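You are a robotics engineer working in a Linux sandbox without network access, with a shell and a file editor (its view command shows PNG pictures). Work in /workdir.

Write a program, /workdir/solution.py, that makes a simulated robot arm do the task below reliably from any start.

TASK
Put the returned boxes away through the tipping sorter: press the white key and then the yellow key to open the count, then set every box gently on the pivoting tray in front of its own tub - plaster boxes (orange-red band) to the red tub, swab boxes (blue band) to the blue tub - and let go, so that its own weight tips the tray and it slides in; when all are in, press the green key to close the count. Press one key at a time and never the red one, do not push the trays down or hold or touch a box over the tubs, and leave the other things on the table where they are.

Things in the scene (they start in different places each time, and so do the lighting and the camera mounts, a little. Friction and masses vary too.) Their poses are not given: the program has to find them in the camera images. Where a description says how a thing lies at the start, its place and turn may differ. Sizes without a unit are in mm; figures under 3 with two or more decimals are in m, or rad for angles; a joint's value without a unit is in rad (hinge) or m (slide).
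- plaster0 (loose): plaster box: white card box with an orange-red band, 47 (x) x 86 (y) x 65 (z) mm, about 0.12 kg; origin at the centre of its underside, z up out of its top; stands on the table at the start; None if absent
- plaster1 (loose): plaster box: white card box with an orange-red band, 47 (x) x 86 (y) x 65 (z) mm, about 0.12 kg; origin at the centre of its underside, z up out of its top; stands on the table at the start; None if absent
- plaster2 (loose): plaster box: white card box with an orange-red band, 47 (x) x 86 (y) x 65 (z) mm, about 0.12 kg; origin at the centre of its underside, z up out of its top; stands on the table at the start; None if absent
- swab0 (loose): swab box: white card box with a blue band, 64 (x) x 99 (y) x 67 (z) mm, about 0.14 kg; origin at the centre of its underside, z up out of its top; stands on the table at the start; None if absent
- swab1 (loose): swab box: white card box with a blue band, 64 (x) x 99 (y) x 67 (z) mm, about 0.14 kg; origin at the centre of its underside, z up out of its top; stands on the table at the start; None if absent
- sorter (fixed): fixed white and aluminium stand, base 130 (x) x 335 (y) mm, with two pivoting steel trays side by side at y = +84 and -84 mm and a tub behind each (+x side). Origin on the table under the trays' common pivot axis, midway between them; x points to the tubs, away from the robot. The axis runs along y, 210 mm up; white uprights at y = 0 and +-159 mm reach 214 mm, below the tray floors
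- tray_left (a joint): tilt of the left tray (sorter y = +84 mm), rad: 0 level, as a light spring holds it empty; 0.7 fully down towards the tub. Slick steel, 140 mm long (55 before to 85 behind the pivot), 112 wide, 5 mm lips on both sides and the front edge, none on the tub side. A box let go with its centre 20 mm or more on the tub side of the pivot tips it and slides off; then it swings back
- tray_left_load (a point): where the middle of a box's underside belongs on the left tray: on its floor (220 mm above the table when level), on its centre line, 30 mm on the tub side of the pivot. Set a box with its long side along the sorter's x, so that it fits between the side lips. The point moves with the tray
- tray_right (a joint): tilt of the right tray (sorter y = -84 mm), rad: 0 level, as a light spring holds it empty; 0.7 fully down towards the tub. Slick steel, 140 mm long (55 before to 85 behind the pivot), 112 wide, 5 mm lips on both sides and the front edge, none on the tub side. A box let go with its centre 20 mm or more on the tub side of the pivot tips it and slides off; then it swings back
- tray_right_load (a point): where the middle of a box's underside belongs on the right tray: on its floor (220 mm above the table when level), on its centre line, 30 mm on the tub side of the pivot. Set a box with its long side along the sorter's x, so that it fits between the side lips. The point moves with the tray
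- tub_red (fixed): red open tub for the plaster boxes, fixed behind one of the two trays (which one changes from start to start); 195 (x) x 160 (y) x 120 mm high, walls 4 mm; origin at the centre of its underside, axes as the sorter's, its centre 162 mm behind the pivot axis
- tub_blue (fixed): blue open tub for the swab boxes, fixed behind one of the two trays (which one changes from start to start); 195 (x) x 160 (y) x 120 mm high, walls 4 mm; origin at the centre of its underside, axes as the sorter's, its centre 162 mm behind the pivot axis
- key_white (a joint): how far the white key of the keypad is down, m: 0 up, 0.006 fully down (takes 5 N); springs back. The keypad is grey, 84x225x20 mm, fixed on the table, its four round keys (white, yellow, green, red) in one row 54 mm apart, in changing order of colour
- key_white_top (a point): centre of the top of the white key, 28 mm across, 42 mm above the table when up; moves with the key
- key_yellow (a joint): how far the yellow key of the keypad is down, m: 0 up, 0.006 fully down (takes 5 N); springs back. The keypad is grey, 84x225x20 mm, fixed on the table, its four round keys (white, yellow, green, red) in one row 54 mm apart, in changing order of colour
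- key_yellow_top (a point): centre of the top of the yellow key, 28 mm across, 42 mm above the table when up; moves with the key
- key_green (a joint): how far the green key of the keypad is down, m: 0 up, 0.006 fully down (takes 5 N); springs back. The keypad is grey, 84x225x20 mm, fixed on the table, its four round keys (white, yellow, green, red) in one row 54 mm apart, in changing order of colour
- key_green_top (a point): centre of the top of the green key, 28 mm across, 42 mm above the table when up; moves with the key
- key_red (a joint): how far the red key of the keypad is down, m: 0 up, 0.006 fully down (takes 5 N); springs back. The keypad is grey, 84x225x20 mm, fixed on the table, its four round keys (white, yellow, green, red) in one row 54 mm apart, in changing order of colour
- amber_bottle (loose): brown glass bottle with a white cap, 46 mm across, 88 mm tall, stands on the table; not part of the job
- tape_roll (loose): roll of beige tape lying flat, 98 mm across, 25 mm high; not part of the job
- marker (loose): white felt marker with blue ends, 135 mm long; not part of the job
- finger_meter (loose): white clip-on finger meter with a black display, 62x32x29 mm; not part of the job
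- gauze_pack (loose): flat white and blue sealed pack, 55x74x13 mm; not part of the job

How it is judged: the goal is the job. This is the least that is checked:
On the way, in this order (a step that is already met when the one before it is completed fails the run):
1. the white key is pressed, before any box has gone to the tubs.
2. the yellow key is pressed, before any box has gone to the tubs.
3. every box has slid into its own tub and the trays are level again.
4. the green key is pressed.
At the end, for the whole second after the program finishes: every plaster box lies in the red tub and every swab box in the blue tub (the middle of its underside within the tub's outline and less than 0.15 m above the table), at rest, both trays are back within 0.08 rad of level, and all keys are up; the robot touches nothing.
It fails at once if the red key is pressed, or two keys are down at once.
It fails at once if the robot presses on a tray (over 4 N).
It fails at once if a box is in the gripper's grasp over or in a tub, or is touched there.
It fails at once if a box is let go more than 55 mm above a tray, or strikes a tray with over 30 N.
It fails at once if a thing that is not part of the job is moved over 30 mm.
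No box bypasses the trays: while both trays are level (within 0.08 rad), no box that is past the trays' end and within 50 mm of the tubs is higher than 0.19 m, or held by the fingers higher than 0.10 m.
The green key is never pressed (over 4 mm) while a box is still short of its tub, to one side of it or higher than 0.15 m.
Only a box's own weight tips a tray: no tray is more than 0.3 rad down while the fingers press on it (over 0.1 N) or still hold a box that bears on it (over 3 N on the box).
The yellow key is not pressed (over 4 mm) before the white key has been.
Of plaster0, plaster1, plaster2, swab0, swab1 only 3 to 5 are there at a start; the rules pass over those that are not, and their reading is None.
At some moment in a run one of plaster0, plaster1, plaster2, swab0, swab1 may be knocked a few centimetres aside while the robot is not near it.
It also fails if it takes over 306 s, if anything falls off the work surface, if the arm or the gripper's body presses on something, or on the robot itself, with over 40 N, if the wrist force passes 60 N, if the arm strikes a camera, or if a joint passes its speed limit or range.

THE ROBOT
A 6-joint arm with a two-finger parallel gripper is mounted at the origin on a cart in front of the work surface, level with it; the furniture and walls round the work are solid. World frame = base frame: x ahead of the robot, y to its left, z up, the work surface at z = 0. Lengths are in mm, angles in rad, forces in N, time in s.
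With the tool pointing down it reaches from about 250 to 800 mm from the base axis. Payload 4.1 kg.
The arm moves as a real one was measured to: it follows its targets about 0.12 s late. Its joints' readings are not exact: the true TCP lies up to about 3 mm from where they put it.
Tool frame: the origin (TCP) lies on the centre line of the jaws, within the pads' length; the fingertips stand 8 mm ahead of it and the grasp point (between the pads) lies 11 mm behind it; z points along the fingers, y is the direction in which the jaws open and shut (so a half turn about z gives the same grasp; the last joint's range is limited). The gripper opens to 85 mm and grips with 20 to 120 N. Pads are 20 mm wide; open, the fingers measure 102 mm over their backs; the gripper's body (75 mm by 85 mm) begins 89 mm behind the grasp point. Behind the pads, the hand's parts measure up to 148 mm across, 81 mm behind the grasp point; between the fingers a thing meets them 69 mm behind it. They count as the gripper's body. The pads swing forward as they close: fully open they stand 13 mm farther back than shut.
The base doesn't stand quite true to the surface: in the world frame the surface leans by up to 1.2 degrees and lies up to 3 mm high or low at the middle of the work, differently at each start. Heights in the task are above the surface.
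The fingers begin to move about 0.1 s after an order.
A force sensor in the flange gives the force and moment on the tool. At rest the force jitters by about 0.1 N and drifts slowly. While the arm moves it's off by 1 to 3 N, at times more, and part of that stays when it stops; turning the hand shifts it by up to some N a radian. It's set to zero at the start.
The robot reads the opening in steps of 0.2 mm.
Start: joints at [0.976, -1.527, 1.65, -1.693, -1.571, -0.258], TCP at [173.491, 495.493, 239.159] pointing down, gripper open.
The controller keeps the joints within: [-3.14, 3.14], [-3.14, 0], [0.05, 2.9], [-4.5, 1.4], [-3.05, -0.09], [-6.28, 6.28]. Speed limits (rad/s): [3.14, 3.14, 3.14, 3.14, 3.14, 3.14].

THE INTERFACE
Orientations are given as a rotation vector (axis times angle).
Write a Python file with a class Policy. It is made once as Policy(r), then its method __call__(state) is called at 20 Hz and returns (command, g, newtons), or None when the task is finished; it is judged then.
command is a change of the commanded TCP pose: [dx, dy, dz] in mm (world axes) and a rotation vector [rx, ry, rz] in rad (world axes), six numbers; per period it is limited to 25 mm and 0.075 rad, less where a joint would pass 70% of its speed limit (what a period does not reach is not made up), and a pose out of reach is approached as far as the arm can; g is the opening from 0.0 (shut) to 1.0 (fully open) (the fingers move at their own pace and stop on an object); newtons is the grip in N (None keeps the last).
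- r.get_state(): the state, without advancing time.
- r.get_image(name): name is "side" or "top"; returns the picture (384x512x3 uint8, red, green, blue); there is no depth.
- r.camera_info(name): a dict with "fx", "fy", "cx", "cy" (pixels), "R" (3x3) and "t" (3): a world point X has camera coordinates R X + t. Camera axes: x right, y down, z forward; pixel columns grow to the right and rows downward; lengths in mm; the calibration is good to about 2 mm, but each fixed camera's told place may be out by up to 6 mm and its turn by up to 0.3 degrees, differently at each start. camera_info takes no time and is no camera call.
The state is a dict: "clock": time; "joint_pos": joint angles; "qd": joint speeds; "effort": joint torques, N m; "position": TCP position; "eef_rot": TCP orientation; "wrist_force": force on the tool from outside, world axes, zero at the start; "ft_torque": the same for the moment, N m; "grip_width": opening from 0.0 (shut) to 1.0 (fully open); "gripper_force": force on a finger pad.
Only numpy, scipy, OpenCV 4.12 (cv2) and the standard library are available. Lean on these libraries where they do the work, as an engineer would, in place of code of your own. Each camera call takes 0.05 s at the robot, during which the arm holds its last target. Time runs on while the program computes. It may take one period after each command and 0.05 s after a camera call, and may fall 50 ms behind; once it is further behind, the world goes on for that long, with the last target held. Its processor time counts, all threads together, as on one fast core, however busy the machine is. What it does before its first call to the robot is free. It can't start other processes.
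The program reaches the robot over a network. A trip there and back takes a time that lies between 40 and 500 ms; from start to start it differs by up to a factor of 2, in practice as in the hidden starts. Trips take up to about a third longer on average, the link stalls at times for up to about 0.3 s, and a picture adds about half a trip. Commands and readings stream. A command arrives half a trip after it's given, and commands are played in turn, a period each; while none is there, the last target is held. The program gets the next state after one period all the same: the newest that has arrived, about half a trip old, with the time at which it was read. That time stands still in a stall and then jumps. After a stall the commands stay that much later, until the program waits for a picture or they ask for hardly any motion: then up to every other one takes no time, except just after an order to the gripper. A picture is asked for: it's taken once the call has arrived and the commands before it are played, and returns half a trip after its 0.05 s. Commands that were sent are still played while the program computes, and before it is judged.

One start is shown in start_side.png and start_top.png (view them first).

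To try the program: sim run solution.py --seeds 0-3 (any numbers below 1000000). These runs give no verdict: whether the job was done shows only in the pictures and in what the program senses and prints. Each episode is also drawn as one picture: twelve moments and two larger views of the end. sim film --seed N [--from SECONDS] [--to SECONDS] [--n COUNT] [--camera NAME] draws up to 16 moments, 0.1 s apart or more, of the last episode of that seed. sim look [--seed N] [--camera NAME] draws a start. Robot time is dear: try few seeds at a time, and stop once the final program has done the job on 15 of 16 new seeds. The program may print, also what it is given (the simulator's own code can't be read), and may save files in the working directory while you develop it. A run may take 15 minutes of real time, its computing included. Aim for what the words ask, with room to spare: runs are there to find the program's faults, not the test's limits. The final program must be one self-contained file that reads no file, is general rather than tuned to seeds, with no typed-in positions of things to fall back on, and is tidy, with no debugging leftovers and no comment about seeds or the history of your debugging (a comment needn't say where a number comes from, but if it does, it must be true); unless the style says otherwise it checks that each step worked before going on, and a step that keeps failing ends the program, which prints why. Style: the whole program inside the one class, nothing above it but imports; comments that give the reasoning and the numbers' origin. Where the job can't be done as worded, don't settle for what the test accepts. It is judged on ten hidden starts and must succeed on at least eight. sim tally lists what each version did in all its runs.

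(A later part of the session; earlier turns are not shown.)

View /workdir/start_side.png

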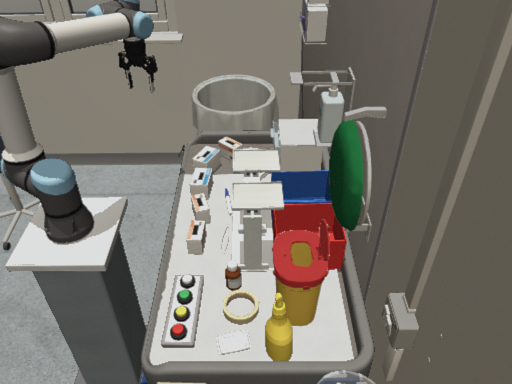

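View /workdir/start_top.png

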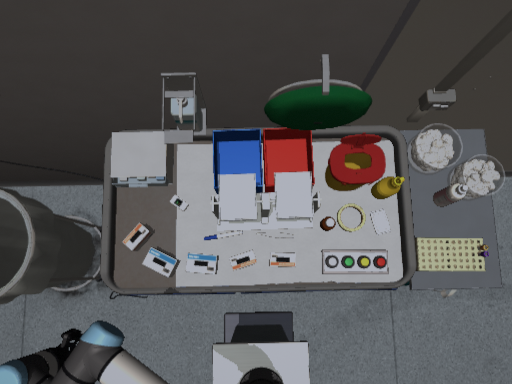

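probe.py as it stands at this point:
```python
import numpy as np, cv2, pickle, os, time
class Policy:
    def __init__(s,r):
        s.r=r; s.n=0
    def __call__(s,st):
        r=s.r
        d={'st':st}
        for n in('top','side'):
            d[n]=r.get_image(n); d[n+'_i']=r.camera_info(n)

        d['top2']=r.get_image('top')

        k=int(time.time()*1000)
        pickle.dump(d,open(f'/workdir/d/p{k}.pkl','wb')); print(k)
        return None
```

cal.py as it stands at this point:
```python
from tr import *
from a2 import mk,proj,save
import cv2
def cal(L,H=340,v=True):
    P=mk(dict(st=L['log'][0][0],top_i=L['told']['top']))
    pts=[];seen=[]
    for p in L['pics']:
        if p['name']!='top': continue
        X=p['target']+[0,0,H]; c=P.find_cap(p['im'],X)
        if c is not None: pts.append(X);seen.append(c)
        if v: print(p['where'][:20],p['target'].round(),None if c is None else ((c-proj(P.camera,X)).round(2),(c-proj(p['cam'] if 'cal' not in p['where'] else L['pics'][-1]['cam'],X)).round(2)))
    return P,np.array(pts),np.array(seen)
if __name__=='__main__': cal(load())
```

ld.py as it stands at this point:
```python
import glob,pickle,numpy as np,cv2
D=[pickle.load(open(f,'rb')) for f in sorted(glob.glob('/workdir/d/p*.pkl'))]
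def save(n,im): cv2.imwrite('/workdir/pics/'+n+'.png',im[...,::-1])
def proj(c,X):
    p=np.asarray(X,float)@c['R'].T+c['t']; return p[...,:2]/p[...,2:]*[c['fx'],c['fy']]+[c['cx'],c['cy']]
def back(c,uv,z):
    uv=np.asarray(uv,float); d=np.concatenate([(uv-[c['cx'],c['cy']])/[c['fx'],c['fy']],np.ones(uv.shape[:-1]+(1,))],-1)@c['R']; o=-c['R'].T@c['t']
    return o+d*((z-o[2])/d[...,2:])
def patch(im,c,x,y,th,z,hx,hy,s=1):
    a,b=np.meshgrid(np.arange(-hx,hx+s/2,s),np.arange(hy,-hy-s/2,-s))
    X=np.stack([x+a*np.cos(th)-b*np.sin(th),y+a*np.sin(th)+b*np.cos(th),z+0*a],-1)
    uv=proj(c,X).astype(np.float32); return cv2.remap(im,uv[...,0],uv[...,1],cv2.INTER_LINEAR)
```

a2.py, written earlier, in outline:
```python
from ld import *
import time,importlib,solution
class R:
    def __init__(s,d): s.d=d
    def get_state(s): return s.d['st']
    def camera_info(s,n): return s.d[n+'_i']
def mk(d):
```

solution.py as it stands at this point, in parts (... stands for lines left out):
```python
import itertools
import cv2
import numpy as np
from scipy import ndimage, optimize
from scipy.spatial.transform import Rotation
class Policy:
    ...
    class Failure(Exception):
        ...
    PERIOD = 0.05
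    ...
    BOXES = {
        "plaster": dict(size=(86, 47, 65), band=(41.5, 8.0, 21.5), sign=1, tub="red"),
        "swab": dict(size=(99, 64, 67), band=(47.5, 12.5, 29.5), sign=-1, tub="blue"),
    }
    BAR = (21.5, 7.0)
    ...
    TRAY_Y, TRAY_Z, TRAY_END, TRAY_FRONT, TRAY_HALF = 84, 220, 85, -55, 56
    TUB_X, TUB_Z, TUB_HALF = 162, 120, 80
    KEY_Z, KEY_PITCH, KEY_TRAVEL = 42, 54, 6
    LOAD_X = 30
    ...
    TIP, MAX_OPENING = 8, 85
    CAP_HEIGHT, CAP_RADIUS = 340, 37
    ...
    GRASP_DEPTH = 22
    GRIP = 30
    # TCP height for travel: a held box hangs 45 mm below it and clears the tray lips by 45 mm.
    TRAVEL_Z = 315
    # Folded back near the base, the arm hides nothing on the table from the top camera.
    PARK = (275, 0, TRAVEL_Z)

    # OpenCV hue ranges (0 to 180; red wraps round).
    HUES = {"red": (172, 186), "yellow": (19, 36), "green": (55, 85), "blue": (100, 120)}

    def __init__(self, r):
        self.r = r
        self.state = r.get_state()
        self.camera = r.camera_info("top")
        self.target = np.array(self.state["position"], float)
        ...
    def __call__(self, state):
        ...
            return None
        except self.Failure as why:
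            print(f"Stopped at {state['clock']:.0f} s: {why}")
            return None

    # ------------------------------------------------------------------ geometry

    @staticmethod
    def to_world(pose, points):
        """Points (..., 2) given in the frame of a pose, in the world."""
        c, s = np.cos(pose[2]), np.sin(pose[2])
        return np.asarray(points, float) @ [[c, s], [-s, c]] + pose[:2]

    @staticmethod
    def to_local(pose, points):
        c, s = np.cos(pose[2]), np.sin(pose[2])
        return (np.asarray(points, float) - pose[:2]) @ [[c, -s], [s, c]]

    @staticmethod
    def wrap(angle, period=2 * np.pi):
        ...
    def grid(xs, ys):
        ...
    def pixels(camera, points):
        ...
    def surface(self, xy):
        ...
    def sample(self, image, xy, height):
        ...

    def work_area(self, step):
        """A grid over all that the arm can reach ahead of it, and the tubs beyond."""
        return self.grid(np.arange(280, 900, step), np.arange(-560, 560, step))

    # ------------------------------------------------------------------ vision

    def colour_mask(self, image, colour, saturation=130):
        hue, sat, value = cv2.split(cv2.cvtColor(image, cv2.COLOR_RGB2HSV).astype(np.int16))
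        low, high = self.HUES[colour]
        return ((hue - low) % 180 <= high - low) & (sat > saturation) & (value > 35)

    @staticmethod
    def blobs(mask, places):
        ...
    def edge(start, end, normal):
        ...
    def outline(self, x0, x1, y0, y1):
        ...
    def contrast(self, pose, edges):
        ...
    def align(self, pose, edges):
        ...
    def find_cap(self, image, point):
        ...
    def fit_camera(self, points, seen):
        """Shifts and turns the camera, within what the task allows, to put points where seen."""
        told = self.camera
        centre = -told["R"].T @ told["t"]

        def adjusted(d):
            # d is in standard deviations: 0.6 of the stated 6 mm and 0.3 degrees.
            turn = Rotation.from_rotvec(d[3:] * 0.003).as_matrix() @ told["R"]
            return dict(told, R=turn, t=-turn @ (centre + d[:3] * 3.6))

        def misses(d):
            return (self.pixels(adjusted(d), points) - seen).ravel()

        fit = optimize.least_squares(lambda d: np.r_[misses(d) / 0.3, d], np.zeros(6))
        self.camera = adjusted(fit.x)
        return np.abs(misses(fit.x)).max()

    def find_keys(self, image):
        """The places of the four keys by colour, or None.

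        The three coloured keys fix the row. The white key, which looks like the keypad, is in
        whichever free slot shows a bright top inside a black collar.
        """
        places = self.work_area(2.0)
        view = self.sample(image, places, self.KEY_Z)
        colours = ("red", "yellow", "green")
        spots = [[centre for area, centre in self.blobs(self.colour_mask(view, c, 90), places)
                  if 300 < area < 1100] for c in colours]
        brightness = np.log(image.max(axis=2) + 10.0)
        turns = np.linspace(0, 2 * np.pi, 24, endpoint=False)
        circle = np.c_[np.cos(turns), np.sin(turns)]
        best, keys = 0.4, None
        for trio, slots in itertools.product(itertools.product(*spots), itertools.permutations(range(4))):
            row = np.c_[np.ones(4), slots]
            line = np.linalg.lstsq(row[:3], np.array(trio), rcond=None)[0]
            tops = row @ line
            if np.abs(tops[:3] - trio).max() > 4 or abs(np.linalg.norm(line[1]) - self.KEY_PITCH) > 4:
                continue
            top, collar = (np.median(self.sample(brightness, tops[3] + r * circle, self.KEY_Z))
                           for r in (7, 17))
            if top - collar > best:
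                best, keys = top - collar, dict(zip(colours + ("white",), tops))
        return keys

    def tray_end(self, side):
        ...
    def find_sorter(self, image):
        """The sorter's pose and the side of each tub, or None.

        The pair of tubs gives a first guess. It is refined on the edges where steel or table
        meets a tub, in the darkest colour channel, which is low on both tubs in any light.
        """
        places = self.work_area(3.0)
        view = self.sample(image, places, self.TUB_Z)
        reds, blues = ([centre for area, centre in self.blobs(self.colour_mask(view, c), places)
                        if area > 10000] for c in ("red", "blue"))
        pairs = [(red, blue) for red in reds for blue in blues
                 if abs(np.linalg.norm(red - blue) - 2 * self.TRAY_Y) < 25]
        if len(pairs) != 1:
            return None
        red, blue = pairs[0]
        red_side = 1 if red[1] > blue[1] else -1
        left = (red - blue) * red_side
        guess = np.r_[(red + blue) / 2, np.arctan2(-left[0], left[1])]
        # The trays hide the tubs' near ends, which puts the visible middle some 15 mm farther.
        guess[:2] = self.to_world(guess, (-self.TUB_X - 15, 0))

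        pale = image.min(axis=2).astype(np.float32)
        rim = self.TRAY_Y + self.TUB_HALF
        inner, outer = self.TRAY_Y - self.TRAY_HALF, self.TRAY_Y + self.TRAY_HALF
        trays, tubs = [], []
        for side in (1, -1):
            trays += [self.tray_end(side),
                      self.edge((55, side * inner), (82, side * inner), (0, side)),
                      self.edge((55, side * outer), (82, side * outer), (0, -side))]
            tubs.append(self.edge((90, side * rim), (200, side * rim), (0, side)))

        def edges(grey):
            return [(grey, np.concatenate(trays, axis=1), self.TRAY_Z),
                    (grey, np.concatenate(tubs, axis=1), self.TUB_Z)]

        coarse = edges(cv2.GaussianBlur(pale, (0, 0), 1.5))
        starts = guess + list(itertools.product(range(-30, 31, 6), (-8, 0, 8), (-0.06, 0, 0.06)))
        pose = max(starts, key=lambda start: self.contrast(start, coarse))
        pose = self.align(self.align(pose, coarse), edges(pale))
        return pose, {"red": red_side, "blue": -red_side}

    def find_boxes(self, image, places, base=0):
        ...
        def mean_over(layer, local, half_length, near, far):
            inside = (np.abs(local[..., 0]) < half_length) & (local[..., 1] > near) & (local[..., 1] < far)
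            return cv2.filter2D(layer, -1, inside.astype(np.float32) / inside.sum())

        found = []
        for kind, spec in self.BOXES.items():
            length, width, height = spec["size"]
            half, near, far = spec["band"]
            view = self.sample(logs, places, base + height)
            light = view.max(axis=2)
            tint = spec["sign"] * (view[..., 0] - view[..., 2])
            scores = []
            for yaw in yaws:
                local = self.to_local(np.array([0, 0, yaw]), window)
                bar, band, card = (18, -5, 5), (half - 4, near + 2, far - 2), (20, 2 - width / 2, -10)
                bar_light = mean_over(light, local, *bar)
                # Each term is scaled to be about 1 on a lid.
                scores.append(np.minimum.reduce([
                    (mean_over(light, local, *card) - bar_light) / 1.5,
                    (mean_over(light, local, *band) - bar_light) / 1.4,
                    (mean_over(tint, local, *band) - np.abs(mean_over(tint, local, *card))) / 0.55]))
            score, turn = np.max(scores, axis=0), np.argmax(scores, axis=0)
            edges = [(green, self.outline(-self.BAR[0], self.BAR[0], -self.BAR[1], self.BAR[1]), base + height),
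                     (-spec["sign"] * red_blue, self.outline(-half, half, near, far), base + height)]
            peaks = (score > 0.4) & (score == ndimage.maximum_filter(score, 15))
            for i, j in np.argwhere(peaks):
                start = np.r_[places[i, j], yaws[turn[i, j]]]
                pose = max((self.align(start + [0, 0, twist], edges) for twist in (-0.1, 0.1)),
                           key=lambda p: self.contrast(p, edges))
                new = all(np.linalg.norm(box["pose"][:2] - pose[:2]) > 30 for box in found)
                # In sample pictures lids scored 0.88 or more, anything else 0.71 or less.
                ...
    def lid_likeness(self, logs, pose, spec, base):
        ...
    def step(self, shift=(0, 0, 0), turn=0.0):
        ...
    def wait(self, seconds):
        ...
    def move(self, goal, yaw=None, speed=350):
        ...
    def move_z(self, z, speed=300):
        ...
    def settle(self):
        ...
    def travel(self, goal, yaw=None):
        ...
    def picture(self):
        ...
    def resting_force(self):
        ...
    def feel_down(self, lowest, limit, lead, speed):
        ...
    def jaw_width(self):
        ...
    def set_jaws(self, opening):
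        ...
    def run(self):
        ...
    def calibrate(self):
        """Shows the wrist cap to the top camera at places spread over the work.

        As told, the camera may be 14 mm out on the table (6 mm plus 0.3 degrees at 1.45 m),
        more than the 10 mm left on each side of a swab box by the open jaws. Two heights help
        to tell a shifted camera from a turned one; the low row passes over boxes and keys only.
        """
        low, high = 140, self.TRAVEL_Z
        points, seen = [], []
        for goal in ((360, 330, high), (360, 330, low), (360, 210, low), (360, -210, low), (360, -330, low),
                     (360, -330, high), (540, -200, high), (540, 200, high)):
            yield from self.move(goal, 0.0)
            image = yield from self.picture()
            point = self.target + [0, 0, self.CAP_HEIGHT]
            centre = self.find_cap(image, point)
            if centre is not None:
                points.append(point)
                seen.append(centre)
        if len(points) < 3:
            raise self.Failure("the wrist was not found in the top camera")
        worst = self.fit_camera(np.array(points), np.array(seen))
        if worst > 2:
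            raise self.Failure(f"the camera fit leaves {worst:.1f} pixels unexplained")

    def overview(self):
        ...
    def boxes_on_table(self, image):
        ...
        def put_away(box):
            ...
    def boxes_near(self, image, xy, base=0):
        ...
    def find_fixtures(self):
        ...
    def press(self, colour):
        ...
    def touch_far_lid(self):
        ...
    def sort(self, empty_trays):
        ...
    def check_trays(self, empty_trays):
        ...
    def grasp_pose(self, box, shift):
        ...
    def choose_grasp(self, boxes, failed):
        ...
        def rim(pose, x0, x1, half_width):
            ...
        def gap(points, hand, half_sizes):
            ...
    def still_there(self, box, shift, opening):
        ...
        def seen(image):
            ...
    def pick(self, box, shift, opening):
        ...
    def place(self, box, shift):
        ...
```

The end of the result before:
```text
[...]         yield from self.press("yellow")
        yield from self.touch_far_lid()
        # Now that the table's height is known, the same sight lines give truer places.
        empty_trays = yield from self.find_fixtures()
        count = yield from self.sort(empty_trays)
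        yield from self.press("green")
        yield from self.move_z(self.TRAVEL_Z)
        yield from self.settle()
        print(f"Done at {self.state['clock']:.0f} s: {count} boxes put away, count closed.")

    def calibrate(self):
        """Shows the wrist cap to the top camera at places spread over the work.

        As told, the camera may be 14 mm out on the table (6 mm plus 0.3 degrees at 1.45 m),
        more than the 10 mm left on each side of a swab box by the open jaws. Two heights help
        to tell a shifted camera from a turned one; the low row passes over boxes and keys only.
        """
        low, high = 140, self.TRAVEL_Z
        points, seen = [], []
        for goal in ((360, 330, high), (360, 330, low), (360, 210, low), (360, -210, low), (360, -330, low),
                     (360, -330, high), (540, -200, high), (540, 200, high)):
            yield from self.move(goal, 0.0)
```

```bash
cd /workdir; sim run probe.py --seeds 300-329 | tail -1; cat > mg3.py <<'E'
from cal import *
from ld import D
import solution
T=[];F=[]
orig=solution.Policy.lid_likeness
def spy(s,*a):
    v=orig(s,*a); (T if v>.78 else F).append(v); return v
solution.Policy.lid_likeness=spy
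ims=[]
for k,d in enumerate(D):
    P=mk(d);im=d['top'];so=P.find_sorter(im);keys=P.find_keys(im)
    if so is None or keys is None: print(k,'FAIL',so,keys); ims.append(cv2.resize(im[110:300,110:410],None,fx=1.3,fy=1.3)); continue
    P.sorter=so[0];P.keys=keys;B=P.boxes_on_table(im)
    hsv=cv2.cvtColor(im,cv2.COLOR_RGB2HSV).astype(np.float32)
    ks=[int(P.sample(hsv[...,1],keys[c][None],42)[0]) for c in('red','yellow','green')];kh=[int(P.sample(hsv[...,0],keys[c][None],42)[0]) for c in('red','yellow','green')]
    ts=[int(np.percentile(P.sample(hsv[...,1],P.to_world(P.sorter,P.grid(np.arange(120,200,5.),np.arange(-50,50,5.))+(0,84*s)),0),10)) for s in(1,-1)]
    b,sh,op=P.choose_grasp(B,[])
    print(k,len(B),P.sorter.round(2),ks,kh,ts,sh,op)
    S=1.3;o=cv2.resize(im,None,fx=S,fy=S,interpolation=2)
    def poly(pose,x0,x1,y0,y1,z,col):
        w=P.to_world(pose,[(x0,y0),(x1,y0),(x1,y1),(x0,y1)]); uv=(proj(P.camera,np.c_[w,[z]*4])+.5)*S-.5
        cv2.polylines(o,[(uv*16).astype(np.int32)],True,col,1,cv2.LINE_AA,4)
    for b in B: L,W,H=b['size']; poly(b['pose'],-L/2,L/2,-W/2,W/2,H,(0,255,0))
    for s in(1,-1): poly(so[0],-55,85,s*84-56,s*84+56,220,(255,0,255))
    cv2.circle(o,tuple(((proj(P.camera,[*keys['white'],42])+.5)*S).astype(int)),2,(255,0,255),-1)
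    ims.append(o[143:390,143:533])
print(np.sort(T)[:5].round(2),np.sort(np.nan_to_num(F))[-5:].round(2))
ims=ims[14:];save('x',np.vstack([np.hstack(ims[k:k+5]) for k in range(0,30,5)]))
E
python3 mg3.py
```

View /workdir/pics/x.png

```text
30 run
0 3 [ 6.0308e+02 -7.4400e+00 -6.0000e-02] [199, 172, 150] [0, 24, 67] [8, 8] 0 71
1 3 [5.9454e+02 6.2150e+01 5.0000e-02] [198, 168, 152] [1, 26, 66] [6, 5] 0 71
2 5 [5.9551e+02 7.7800e+00 1.0000e-02] [198, 175, 153] [0, 23, 67] [1, 1] 0 71
3 5 [5.9249e+02 2.7430e+01 2.0000e-02] [185, 161, 141] [0, 23, 67] [12, 12] 0 71
4 4 [ 6.0094e+02  1.7990e+01 -6.0000e-02] [183, 159, 150] [1, 31, 67] [16, 16] 0 71
5 5 [ 5.9991e+02  3.8980e+01 -2.0000e-02] [179, 147, 141] [1, 31, 67] [12, 11] 0 71
6 5 [606.03  45.99   0.  ] [161, 140, 125] [1, 30, 67] [9, 7] 0 71
7 5 [ 5.9708e+02  3.8700e+00 -3.0000e-02] [184, 158, 151] [1, 30, 68] [4, 4] 0 71
8 4 [ 6.0184e+02 -1.9910e+01  4.0000e-02] [189, 156, 146] [1, 32, 66] [16, 12] 0 71
9 4 [ 6.1198e+02 -1.4600e+00  3.0000e-02] [190, 162, 143] [1, 27, 67] [9, 9] 0 71
10 4 [ 5.9634e+02  1.4980e+01 -5.0000e-02] [166, 150, 115] [1, 27, 67] [14, 12] 0 71
11 4 [5.7813e+02 4.2040e+01 1.0000e-02] [200, 176, 156] [1, 24, 68] [7, 7] 0 71
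12 3 [ 5.9675e+02  4.5700e+01 -1.0000e-02] [180, 154, 137] [0, 30, 68] [10, 6] 0 71
13 5 [ 6.091e+02  4.823e+01 -3.000e-02] [167, 146, 120] [1, 25, 67] [16, 11] 0 71
14 3 [6.0522e+02 2.9920e+01 1.0000e-02] [173, 150, 134] [2, 32, 66] [10, 9] 0 71
15 FAIL None {'red': array([ 455.64391525, -366.4497186 ]), 'yellow': array([ 442.77519082, -205.36345362]), 'green': array([ 451.35434044, -312.75429694]), 'white': array([ 447.06476563, -259.05887528])}
16 4 [ 6.0514e+02  2.7000e+01 -5.0000e-02] [201, 178, 156] [1, 22, 67] [12, 13] 0 71
17 3 [ 6.0534e+02 -1.8270e+01  3.0000e-02] [189, 163, 150] [1, 26, 68] [8, 8] 0 71
18 5 [5.9678e+02 5.7100e+01 2.0000e-02] [168, 161, 122] [1, 23, 66] [9, 10] 0 71
19 5 [6.0112e+02 3.4800e+01 1.0000e-02] [184, 148, 146] [0, 30, 68] [13, 12] 0 71
20 5 [6.0302e+02 3.5290e+01 5.0000e-02] [171, 156, 117] [1, 23, 66] [11, 10] 0 71
21 3 [ 6.0578e+02 -2.1680e+01  3.0000e-02] [171, 159, 121] [1, 23, 66] [5, 3] 0 71
22 3 [593.23  18.7   -0.  ] [195, 159, 149] [1, 31, 67] [7, 7] 0 71
23 3 [5.9948e+02 5.9760e+01 1.0000e-02] [203, 175, 157] [1, 24, 68] [4, 4] 0 71
24 4 [ 6.1358e+02  3.7620e+01 -2.0000e-02] [190, 158, 144] [1, 31, 67] [4, 4] 0 71
25 5 [ 6.0666e+02 -1.6440e+01  6.0000e-02] [182, 167, 136] [1, 23, 66] [10, 9] 0 71
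26 5 [ 5.9232e+02  1.8000e+00 -6.0000e-02] [192, 162, 147] [0, 25, 68] [12, 12] 0 71
27 5 [6.0065e+02 3.2510e+01 1.0000e-02] [173, 156, 127] [1, 23, 66] [7, 8] 0 71
28 5 [ 5.9767e+02  2.1030e+01 -2.0000e-02] [186, 164, 148] [1, 26, 68] [12, 12] 0 71
29 5 [5.9294e+02 6.4500e+00 1.0000e-02] [164, 146, 123] [1, 31, 65] [13, 16] 0 71
30 4 [ 6.0049e+02 -2.2920e+01 -1.0000e-02] [202, 173, 154] [0, 23, 68] [8, 8] 0 71
31 3 [ 6.0744e+02 -9.1900e+00  3.0000e-02] [160, 137, 120] [1, 32, 66] [11, 16] 0 71
32 FAIL None {'red': array([ 425.41391233, -251.87107361]), 'yellow': array([ 427.90696789, -197.98218472]), 'green': array([ 422.92085677, -305.75996249]), 'white': array([ 420.42780122, -359.64885138])}
33 4 [ 5.9973e+02  1.3840e+01 -6.0000e-02] [185, 155, 140] [1, 28, 68] [9, 9] 0 71
34 3 [6.0125e+02 3.3290e+01 2.0000e-02] [180, 144, 137] [1, 32, 67] [7, 7] 0 71
35 3 [5.9457e+02 5.2350e+01 2.0000e-02] [190, 156, 145] [1, 31, 68] [11, 10] 0 71
36 5 [ 5.9718e+02 -2.5900e+01 -3.0000e-02] [172, 139, 133] [1, 32, 67] [7, 10] 0 71
37 5 [601.09 -12.37  -0.  ] [190, 164, 142] [0, 26, 68] [13, 14] 0 71
38 4 [595.47 -25.58   0.  ] [181, 166, 133] [1, 22, 66] [10, 9] 0 71
39 3 [ 6.0244e+02  1.5880e+01 -2.0000e-02] [187, 153, 146] [1, 31, 67] [13, 13] 0 71
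40 4 [ 5.9295e+02 -1.3240e+01 -1.0000e-02] [189, 156, 142] [0, 29, 68] [3, 4] 0 71
41 4 [ 5.9761e+02 -1.7110e+01 -4.0000e-02] [191, 160, 146] [0, 27, 68] [16, 16] 0 71
42 3 [5.8992e+02 2.2010e+01 4.0000e-02] [156, 150, 114] [1, 24, 66] [5, 5] 0 71
43 3 [5.9862e+02 3.3900e+00 3.0000e-02] [198, 165, 147] [0, 28, 67] [6, 6] 0 71
[0.87 0.88 0.88 0.88 0.88] [0.57 0.57 0.62 0.66 0.66]
```

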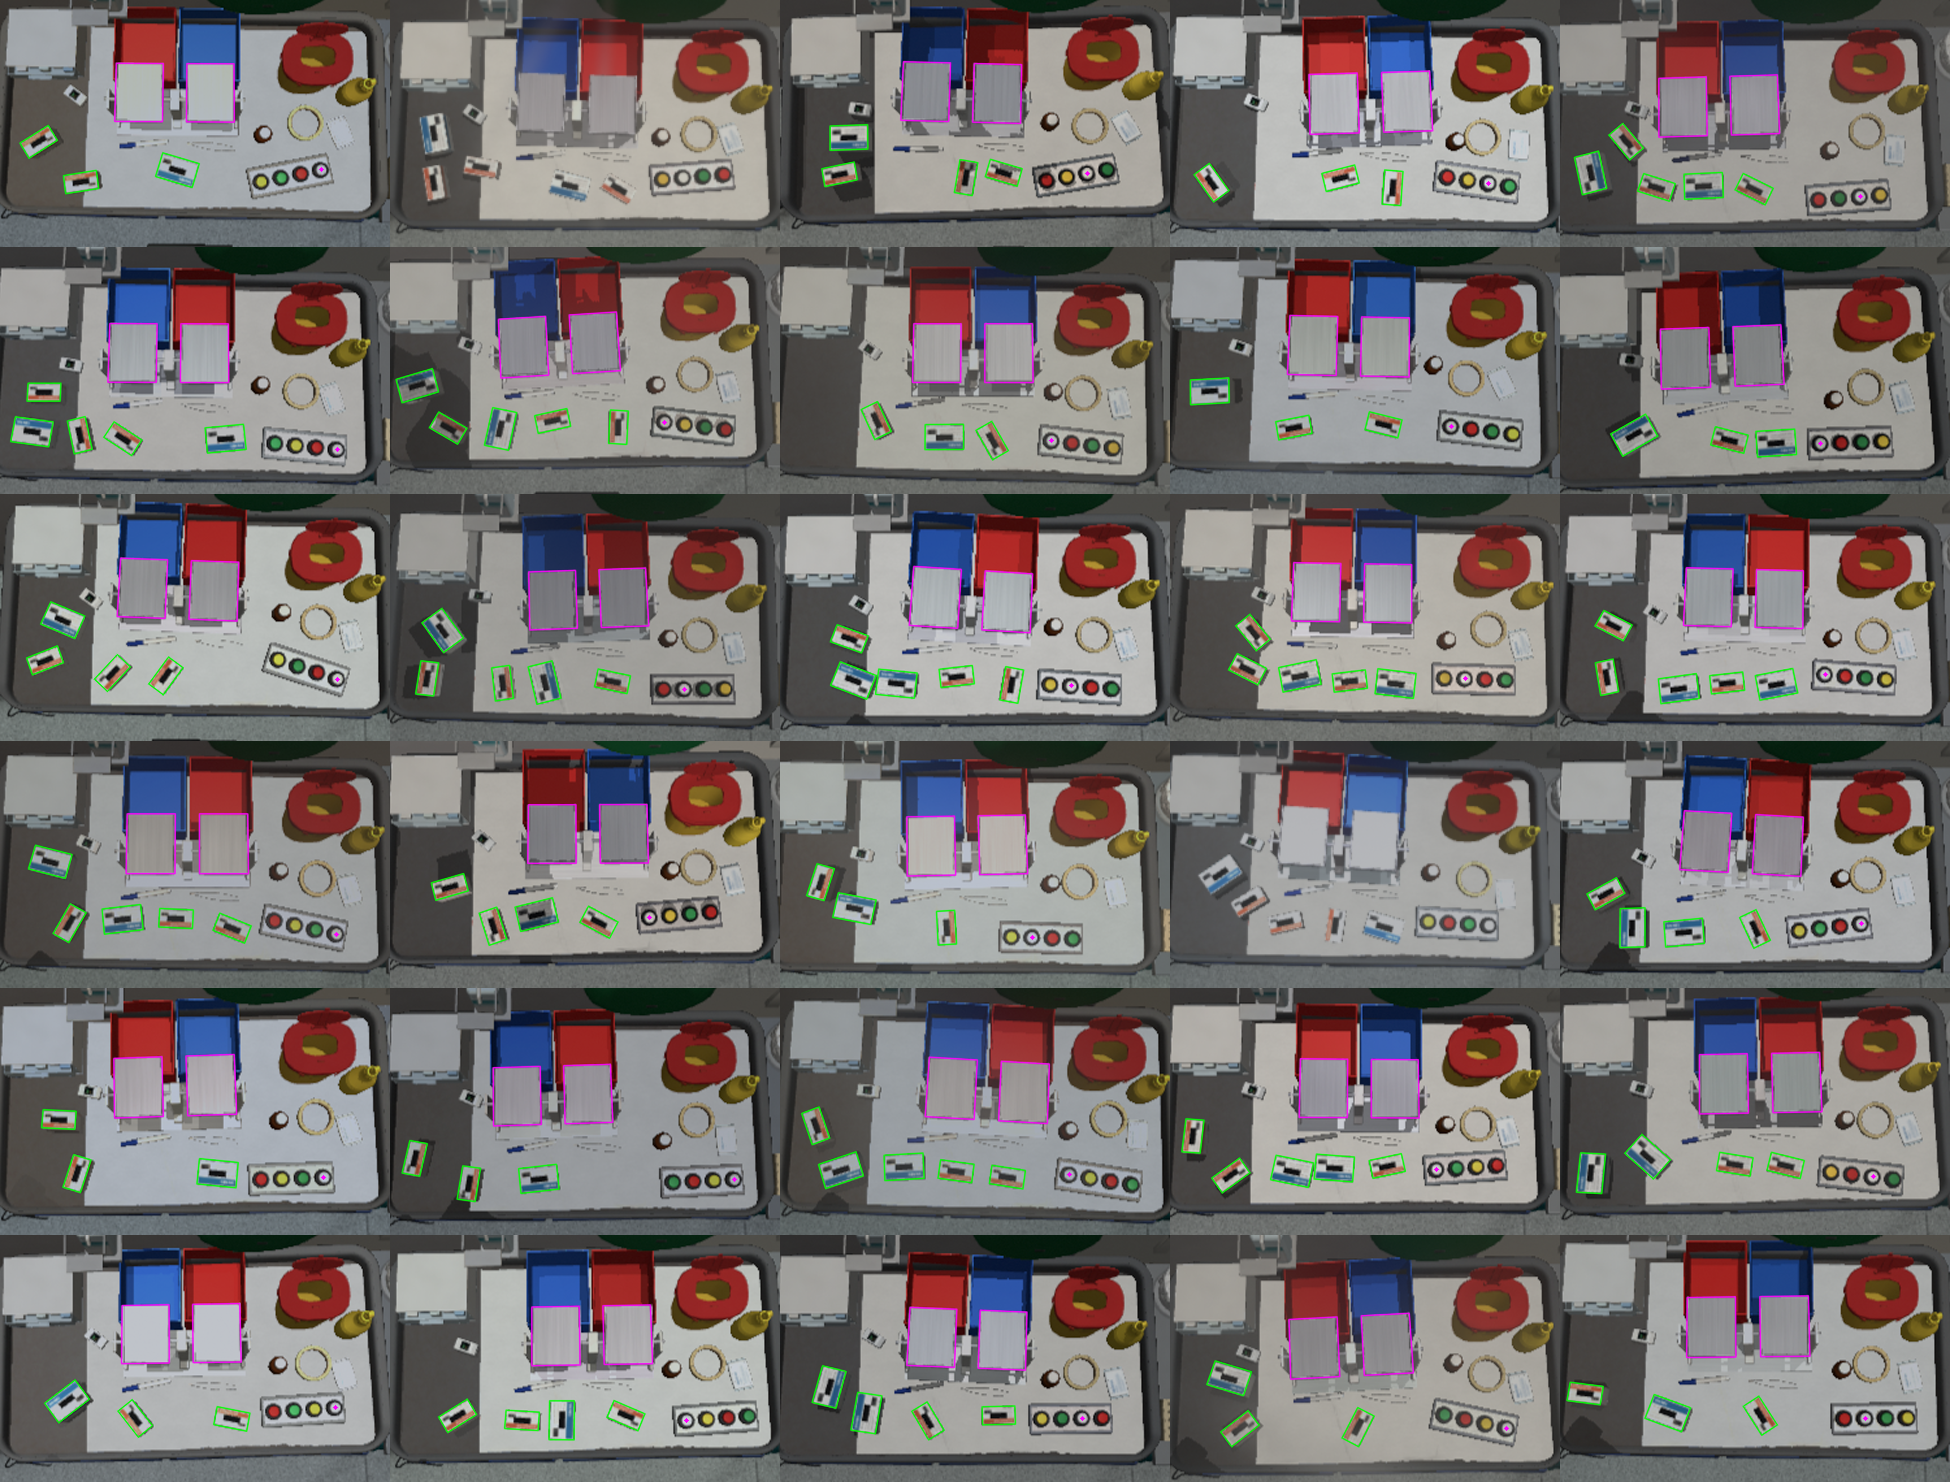

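```bash
cd /workdir; python3 -c "
from ld import *
r=[]
for k in(15,32,42):
    im=D[k]['top'];s=cv2.cvtColor(im,cv2.COLOR_RGB2HSV)[...,1];dk=cv2.erode(im.min(2),np.ones((21,21),np.uint8))
    r.append(np.vstack([im,np.dstack([s]*3),np.dstack([np.clip(dk*3.,0,255).astype(np.uint8)]*3)]))
save('x',np.hstack(r))
print([int(np.percentile(d['top'].min(2)[110:300,110:410],1)) for d in D])"
```

View /workdir/pics/x.png

```text
[8, 10, 6, 8, 5, 5, 21, 5, 6, 5, 11, 6, 5, 25, 6, 26, 8, 6, 21, 5, 25, 15, 5, 5, 6, 15, 6, 19, 6, 17, 11, 20, 23, 5, 7, 4, 20, 6, 18, 5, 7, 4, 22, 7]
```

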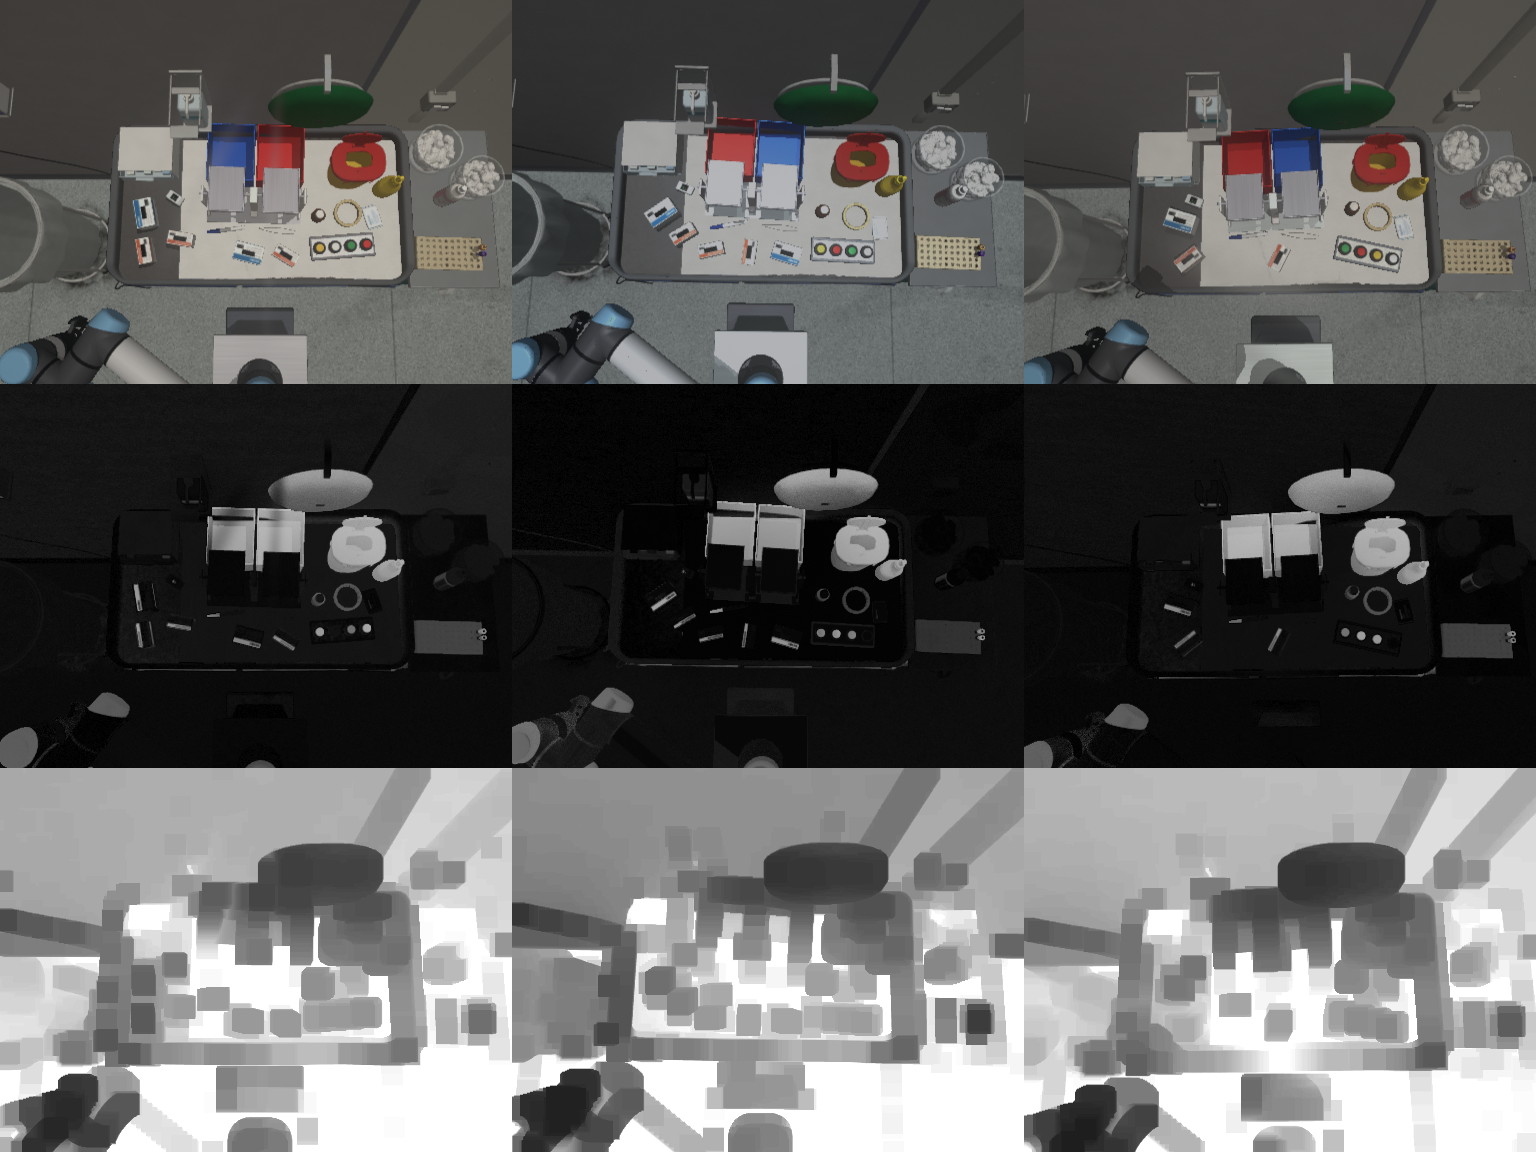

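```bash
cd /workdir; python3 - <<'E'
s=open('solution.py').read()
def rp(a,b):
    global s
    assert s.count(a)==1,a
    s=s.replace(a,b)
rp('''"yellow": (19, 36), "green": (55, 85), "blue": (100, 120)}''','''"yellow": (17, 38), "green": (50, 90), "blue": (98, 128)}''')
rp('''    def colour_mask(self, image, colour, saturation=130):
''','''    def colour_mask(self, image, colour, saturation):
''')
rp('''    def find_keys(self, image):
        """The places of the four keys by colour, or None.
''','''    def find_keys(self, image):
        """The places of the four keys by colour, or None.
''')
rp('''        spots = [[centre for area, centre in self.blobs(self.colour_mask(view, c, 90), places)
                  if 300 < area < 1100] for c in colours]
''','''        spots = [self.colour_spots(view, places, colour, 300, 1100) for colour in colours]
''')
a=s.index('    def colour_mask('); b=s.index('    @staticmethod\n    def edge(')
s=s[:a]+'''    def colour_spots(self, view, places, colour, least, most):
        """Centres of the patches of a colour, least to most mm2 in area, in a view of `places`.

        Glare washes colours out by a varying amount, so patches are gathered at falling levels
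        of saturation; the caller's geometry picks among them.
        """
        hue, sat, value = cv2.split(cv2.cvtColor(view, cv2.COLOR_RGB2HSV).astype(np.int16))
        low, high = self.HUES[colour]
        coloured = ((hue - low) % 180 <= high - low) & (value > 35)
        step = places[1, 1] - places[0, 0]
        spots = []
        for level in (100, 75, 50):
            _, _, stats, centres = cv2.connectedComponentsWithStats((coloured & (sat > level)).astype(np.uint8))
            for area, centre in zip(stats[1:, cv2.CC_STAT_AREA] * step.prod(), centres[1:]):
                spot = places[0, 0] + centre[::-1] * step
                if least < area < most and all(np.linalg.norm(spot - s) > 2 for s in spots):
                    spots.append(spot)
        return spots

'''+s[b:]
a=s.index('        reds, blues = ('); b=s.index('        red_side = 1 if')
s=s[:a]+'''        reds, blues = (self.colour_spots(view, places, c, 12000, 45000) for c in ("red", "blue"))
        # The tubs stand side by side, so a pair is 168 mm apart across the table.
        pairs = [(red, blue) for red in reds for blue in blues
                 if abs(np.linalg.norm(red - blue) - 2 * self.TRAY_Y) < 25]
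        if not pairs:
            return None
        red, blue = min(pairs, key=lambda pair: abs(pair[0][0] - pair[1][0]))
'''+s[b:]
rp("range(-30, 31, 6), (-8, 0, 8), (-0.06, 0, 0.06))","range(-42, 43, 6), (-8, 0, 8), np.arange(-3, 4) * 0.06)")
rp('''            peaks = (score > 0.4) & (score == ndimage.maximum_filter(score, 15))
            for i, j in np.argwhere(peaks):
''','''            # Glare can leave a lid a third of its contrast, so weak peaks get a closer look too.
            peaks = np.argwhere((score > 0.2) & (score == ndimage.maximum_filter(score, 15)))
            for i, j in sorted(peaks, key=lambda peak: -score[tuple(peak)])[:30]:
''')
rp('''        fit = optimize.least_squares(lambda d: np.r_[misses(d) / 0.3, d], np.zeros(6))
        self.camera = adjusted(fit.x)
        return np.abs(misses(fit.x)).max()
''','''        # A sighting is good to about 0.3 pixels; the soft loss keeps a bad one from counting much.
        fit = optimize.least_squares(lambda d: np.r_[misses(d) / 0.3, d], np.zeros(6),
                                     loss="soft_l1", f_scale=2.0)
        self.camera = adjusted(fit.x)
        return np.linalg.norm(misses(fit.x).reshape(-1, 2), axis=1)
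''')
rp('''to put points where seen."""''','''to put points where seen.

        Returns how far each point still is from its sighting, in pixels.
        """''')
rp('''        worst = self.fit_camera(np.array(points), np.array(seen))
        if worst > 2:
            raise self.Failure(f"the camera fit leaves {worst:.1f} pixels unexplained")
''','''        miss = np.median(self.fit_camera(np.array(points), np.array(seen)))
        if miss > 1.5:
            raise self.Failure(f"the camera fit leaves {miss:.1f} pixels unexplained")
''')
rp("best, keys = 0.4, None","best, keys = 0.25, None")
rp("lids scored 0.88 or more, anything else 0.71 or less","lids scored about 0.9, anything else 0.71 or less")
open('solution.py','w').write(s)
E
cat > st.py <<'E'
from cal import *
from ld import D
import solution,time
from multiprocessing import Pool
def haze(im,seed):
    g=np.random.default_rng(seed);n=cv2.GaussianBlur(g.normal(size=im.shape[:2]),(0,0),sigmaX=12,sigmaY=35);n=np.clip(.1+.07*n/n.std(),0,.3)[...,None]
    return (im*(1-n)+220*n).astype(np.uint8)
def one(k):
    cv2.setNumThreads(1)
    d=D[k];out=[];T=[];F=[]
    class Q(solution.Policy):
        def lid_likeness(s,*a):
            v=super().lid_likeness(*a);(T if v>.78 else F).append(v);return v
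    from a2 import R
    for im in(d['top'],haze(d['top'],k)):
        P=Q(R(d));t=time.process_time();so=P.find_sorter(im);keys=P.find_keys(im)
        if so is None or keys is None: return f'{k} FAIL {len(out)} {so is None} {keys is None}'
        P.sorter=so[0];out.append((so[0],keys,P.boxes_on_table(im),time.process_time()-t))
    a,b=out
    return f"{k} n {len(a[2])} {len(b[2])} so {a[0].round(2).tolist()} d {np.abs((a[0]-b[0])*[1,1,100]).max():.1f} key {max(np.linalg.norm(a[1][c]-b[1][c]) for c in a[1]):.1f} box {max(min(np.linalg.norm(x['pose']-y['pose']) for y in b[2]) for x in a[2]):.1f} lk {min(T):.2f} {np.nanmax(F):.2f} t {a[3]:.1f}"
if __name__=='__main__':
    print('\n'.join(Pool(4).map(one,range(len(D)))))
    for i in range(-4,0):
        L=load(i);cams=[]
        for h in(0,1,2):
            P=mk(dict(st=L['log'][0][0],top_i=L['told']['top']));X=[];S=[]
            for p in L['pics'][:8]:
                x=p['target']+[0,0,340];c=P.find_cap(haze(p['im'],h+i+9) if h else p['im'],x)
                if c is not None:X.append(x);S.append(c)
            m=P.fit_camera(np.array(X),np.array(S));from ld import back
            print(len(X),np.median(m).round(2),back(P.camera,np.array([[150,250],[330,250.]]),60)[:,:2].round(1).tolist(),end=' | ')
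        print()
E
OMP_NUM_THREADS=1 OPENBLAS_NUM_THREADS=1 python3 st.py
```

```text
0 n 3 3 so [603.05, -7.43, -0.06] d 0.1 key 0.9 box 0.0 lk 0.91 0.53 t 1.9
1 n 3 3 so [594.57, 62.15, 0.05] d 0.1 key 0.7 box 0.0 lk 0.89 0.46 t 2.5
2 n 5 5 so [595.49, 7.85, 0.01] d 0.1 key 0.6 box 0.1 lk 0.90 0.71 t 2.7
3 n 5 5 so [592.5, 27.46, 0.02] d 0.0 key 0.7 box 0.0 lk 0.91 0.58 t 2.3
4 n 4 4 so [600.93, 18.04, -0.06] d 0.1 key 0.3 box 0.0 lk 0.89 0.62 t 1.9
5 n 5 5 so [599.91, 38.97, -0.02] d 0.0 key 0.6 box 0.1 lk 0.90 0.56 t 2.2
6 n 5 5 so [605.93, 45.92, 0.0] d 0.1 key 0.6 box 0.1 lk 0.91 0.51 t 1.9
7 n 5 5 so [597.11, 3.9, -0.03] d 0.1 key 0.4 box 0.1 lk 0.88 0.52 t 2.2
8 n 4 4 so [601.8, -19.92, 0.04] d 0.0 key 0.5 box 0.0 lk 0.87 0.67 t 2.3
9 n 4 4 so [611.95, -1.47, 0.03] d 0.1 key 0.4 box 0.1 lk 0.90 0.59 t 2.7
10 n 4 4 so [596.38, 14.97, -0.05] d 0.0 key 0.3 box 0.0 lk 0.93 0.57 t 2.3
11 n 4 4 so [578.12, 42.02, 0.01] d 0.0 key 1.1 box 0.1 lk 0.90 0.56 t 2.4
12 n 3 3 so [596.74, 45.69, -0.01] d 0.1 key 0.4 box 0.1 lk 0.90 0.55 t 2.1
13 n 5 5 so [609.06, 48.23, -0.03] d 0.0 key 0.2 box 0.0 lk 0.92 0.59 t 2.0
14 n 3 3 so [605.23, 29.95, 0.01] d 0.0 key 0.4 box 0.1 lk 0.86 0.66 t 1.9
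15 n 5 5 so [595.7, 18.56, -0.03] d 0.0 key 0.5 box 0.1 lk 0.93 0.56 t 2.3
16 n 4 4 so [605.12, 27.08, -0.05] d 0.1 key 0.7 box 0.2 lk 0.89 0.62 t 1.7
17 n 3 3 so [605.37, -18.29, 0.03] d 0.0 key 0.2 box 0.1 lk 0.92 0.60 t 2.5
18 n 5 5 so [596.83, 57.11, 0.02] d 0.0 key 0.6 box 0.0 lk 0.92 0.57 t 2.1
19 n 5 5 so [601.03, 34.87, 0.01] d 0.0 key 1.0 box 0.0 lk 0.90 0.56 t 2.7
20 n 5 5 so [603.06, 35.23, 0.05] d 0.1 key 0.2 box 6.3 lk 0.90 0.59 t 2.3
21 n 3 3 so [605.8, -21.7, 0.03] d 0.0 key 0.6 box 0.0 lk 0.93 0.68 t 2.5
22 n 3 3 so [593.22, 18.7, -0.0] d 0.0 key 0.6 box 0.0 lk 0.88 0.54 t 2.8
23 n 3 3 so [599.49, 59.85, 0.01] d 0.1 key 0.8 box 0.1 lk 0.89 0.59 t 3.0
24 n 4 4 so [613.6, 37.63, -0.02] d 0.1 key 0.3 box 0.0 lk 0.90 0.66 t 1.7
25 n 5 5 so [606.7, -16.43, 0.06] d 0.1 key 0.1 box 0.1 lk 0.92 0.58 t 1.7
26 n 5 5 so [592.32, 1.88, -0.06] d 0.1 key 0.4 box 0.2 lk 0.89 0.60 t 1.9
27 n 5 5 so [600.62, 32.49, 0.01] d 0.0 key 0.2 box 0.2 lk 0.92 0.60 t 2.0
28 n 5 5 so [597.62, 21.02, -0.02] d 0.1 key 0.2 box 0.1 lk 0.90 0.59 t 1.9
29 n 5 5 so [592.96, 6.32, 0.01] d 0.0 key 0.5 box 0.0 lk 0.90 0.59 t 1.7
30 n 4 4 so [600.53, -22.95, -0.01] d 0.0 key 0.5 box 0.0 lk 0.90 0.64 t 2.3
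31 n 3 3 so [607.4, -9.13, 0.03] d 0.2 key 0.3 box 0.1 lk 0.90 0.67 t 1.7
32 n 5 5 so [596.72, 39.94, -0.05] d 0.0 key 0.8 box 0.0 lk 0.91 0.54 t 2.0
33 n 4 4 so [599.74, 13.82, -0.06] d 0.1 key 0.8 box 0.1 lk 0.90 0.59 t 3.1
34 n 3 3 so [601.25, 33.29, 0.02] d 0.1 key 0.9 box 0.0 lk 0.88 0.56 t 3.0
35 n 3 3 so [594.55, 52.31, 0.02] d 0.1 key 0.5 box 0.0 lk 0.89 0.63 t 3.1
36 n 5 5 so [597.15, -25.84, -0.03] d 0.0 key 0.3 box 0.3 lk 0.87 0.57 t 1.7
37 n 5 5 so [601.08, -12.37, -0.01] d 0.1 key 0.7 box 0.0 lk 0.89 0.53 t 2.1
38 n 4 4 so [595.55, -25.56, 0.0] d 0.0 key 0.4 box 0.0 lk 0.92 0.56 t 2.0
39 n 3 3 so [602.49, 15.89, -0.02] d 0.0 key 0.3 box 0.1 lk 0.89 0.54 t 1.9
40 n 4 4 so [593.0, -13.16, -0.01] d 0.0 key 0.6 box 0.1 lk 0.90 0.59 t 1.9
41 n 4 4 so [597.68, -17.13, -0.04] d 0.1 key 0.5 box 0.0 lk 0.91 0.65 t 2.0
42 n 3 3 so [589.92, 22.07, 0.04] d 0.1 key 0.9 box 0.1 lk 0.92 0.54 t 1.4
43 n 3 3 so [598.6, 3.37, 0.03] d 0.2 key 0.2 box 0.0 lk 0.89 0.53 t 1.8
8 0.28 [[462.3, 347.4], [447.2, -249.4]] | 8 0.28 [[462.4, 347.1], [447.2, -249.2]] | 8 0.26 [[462.4, 346.8], [447.3, -249.7]] | 
8 0.26 [[424.0, 328.8], [414.5, -264.1]] | 8 0.28 [[424.0, 328.3], [414.6, -264.5]] | 8 0.19 [[424.0, 328.2], [414.5, -264.4]] | 
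8 0.33 [[409.9, 349.7], [423.9, -258.2]] | 8 0.16 [[409.6, 349.0], [423.6, -258.3]] | 8 0.31 [[409.5, 349.3], [423.8, -258.0]] | 
8 0.27 [[436.0, 361.9], [427.0, -247.1]] | 8 0.18 [[436.2, 361.6], [427.4, -247.0]] | 8 0.22 [[436.5, 361.8], [427.4, -247.0]] |
```

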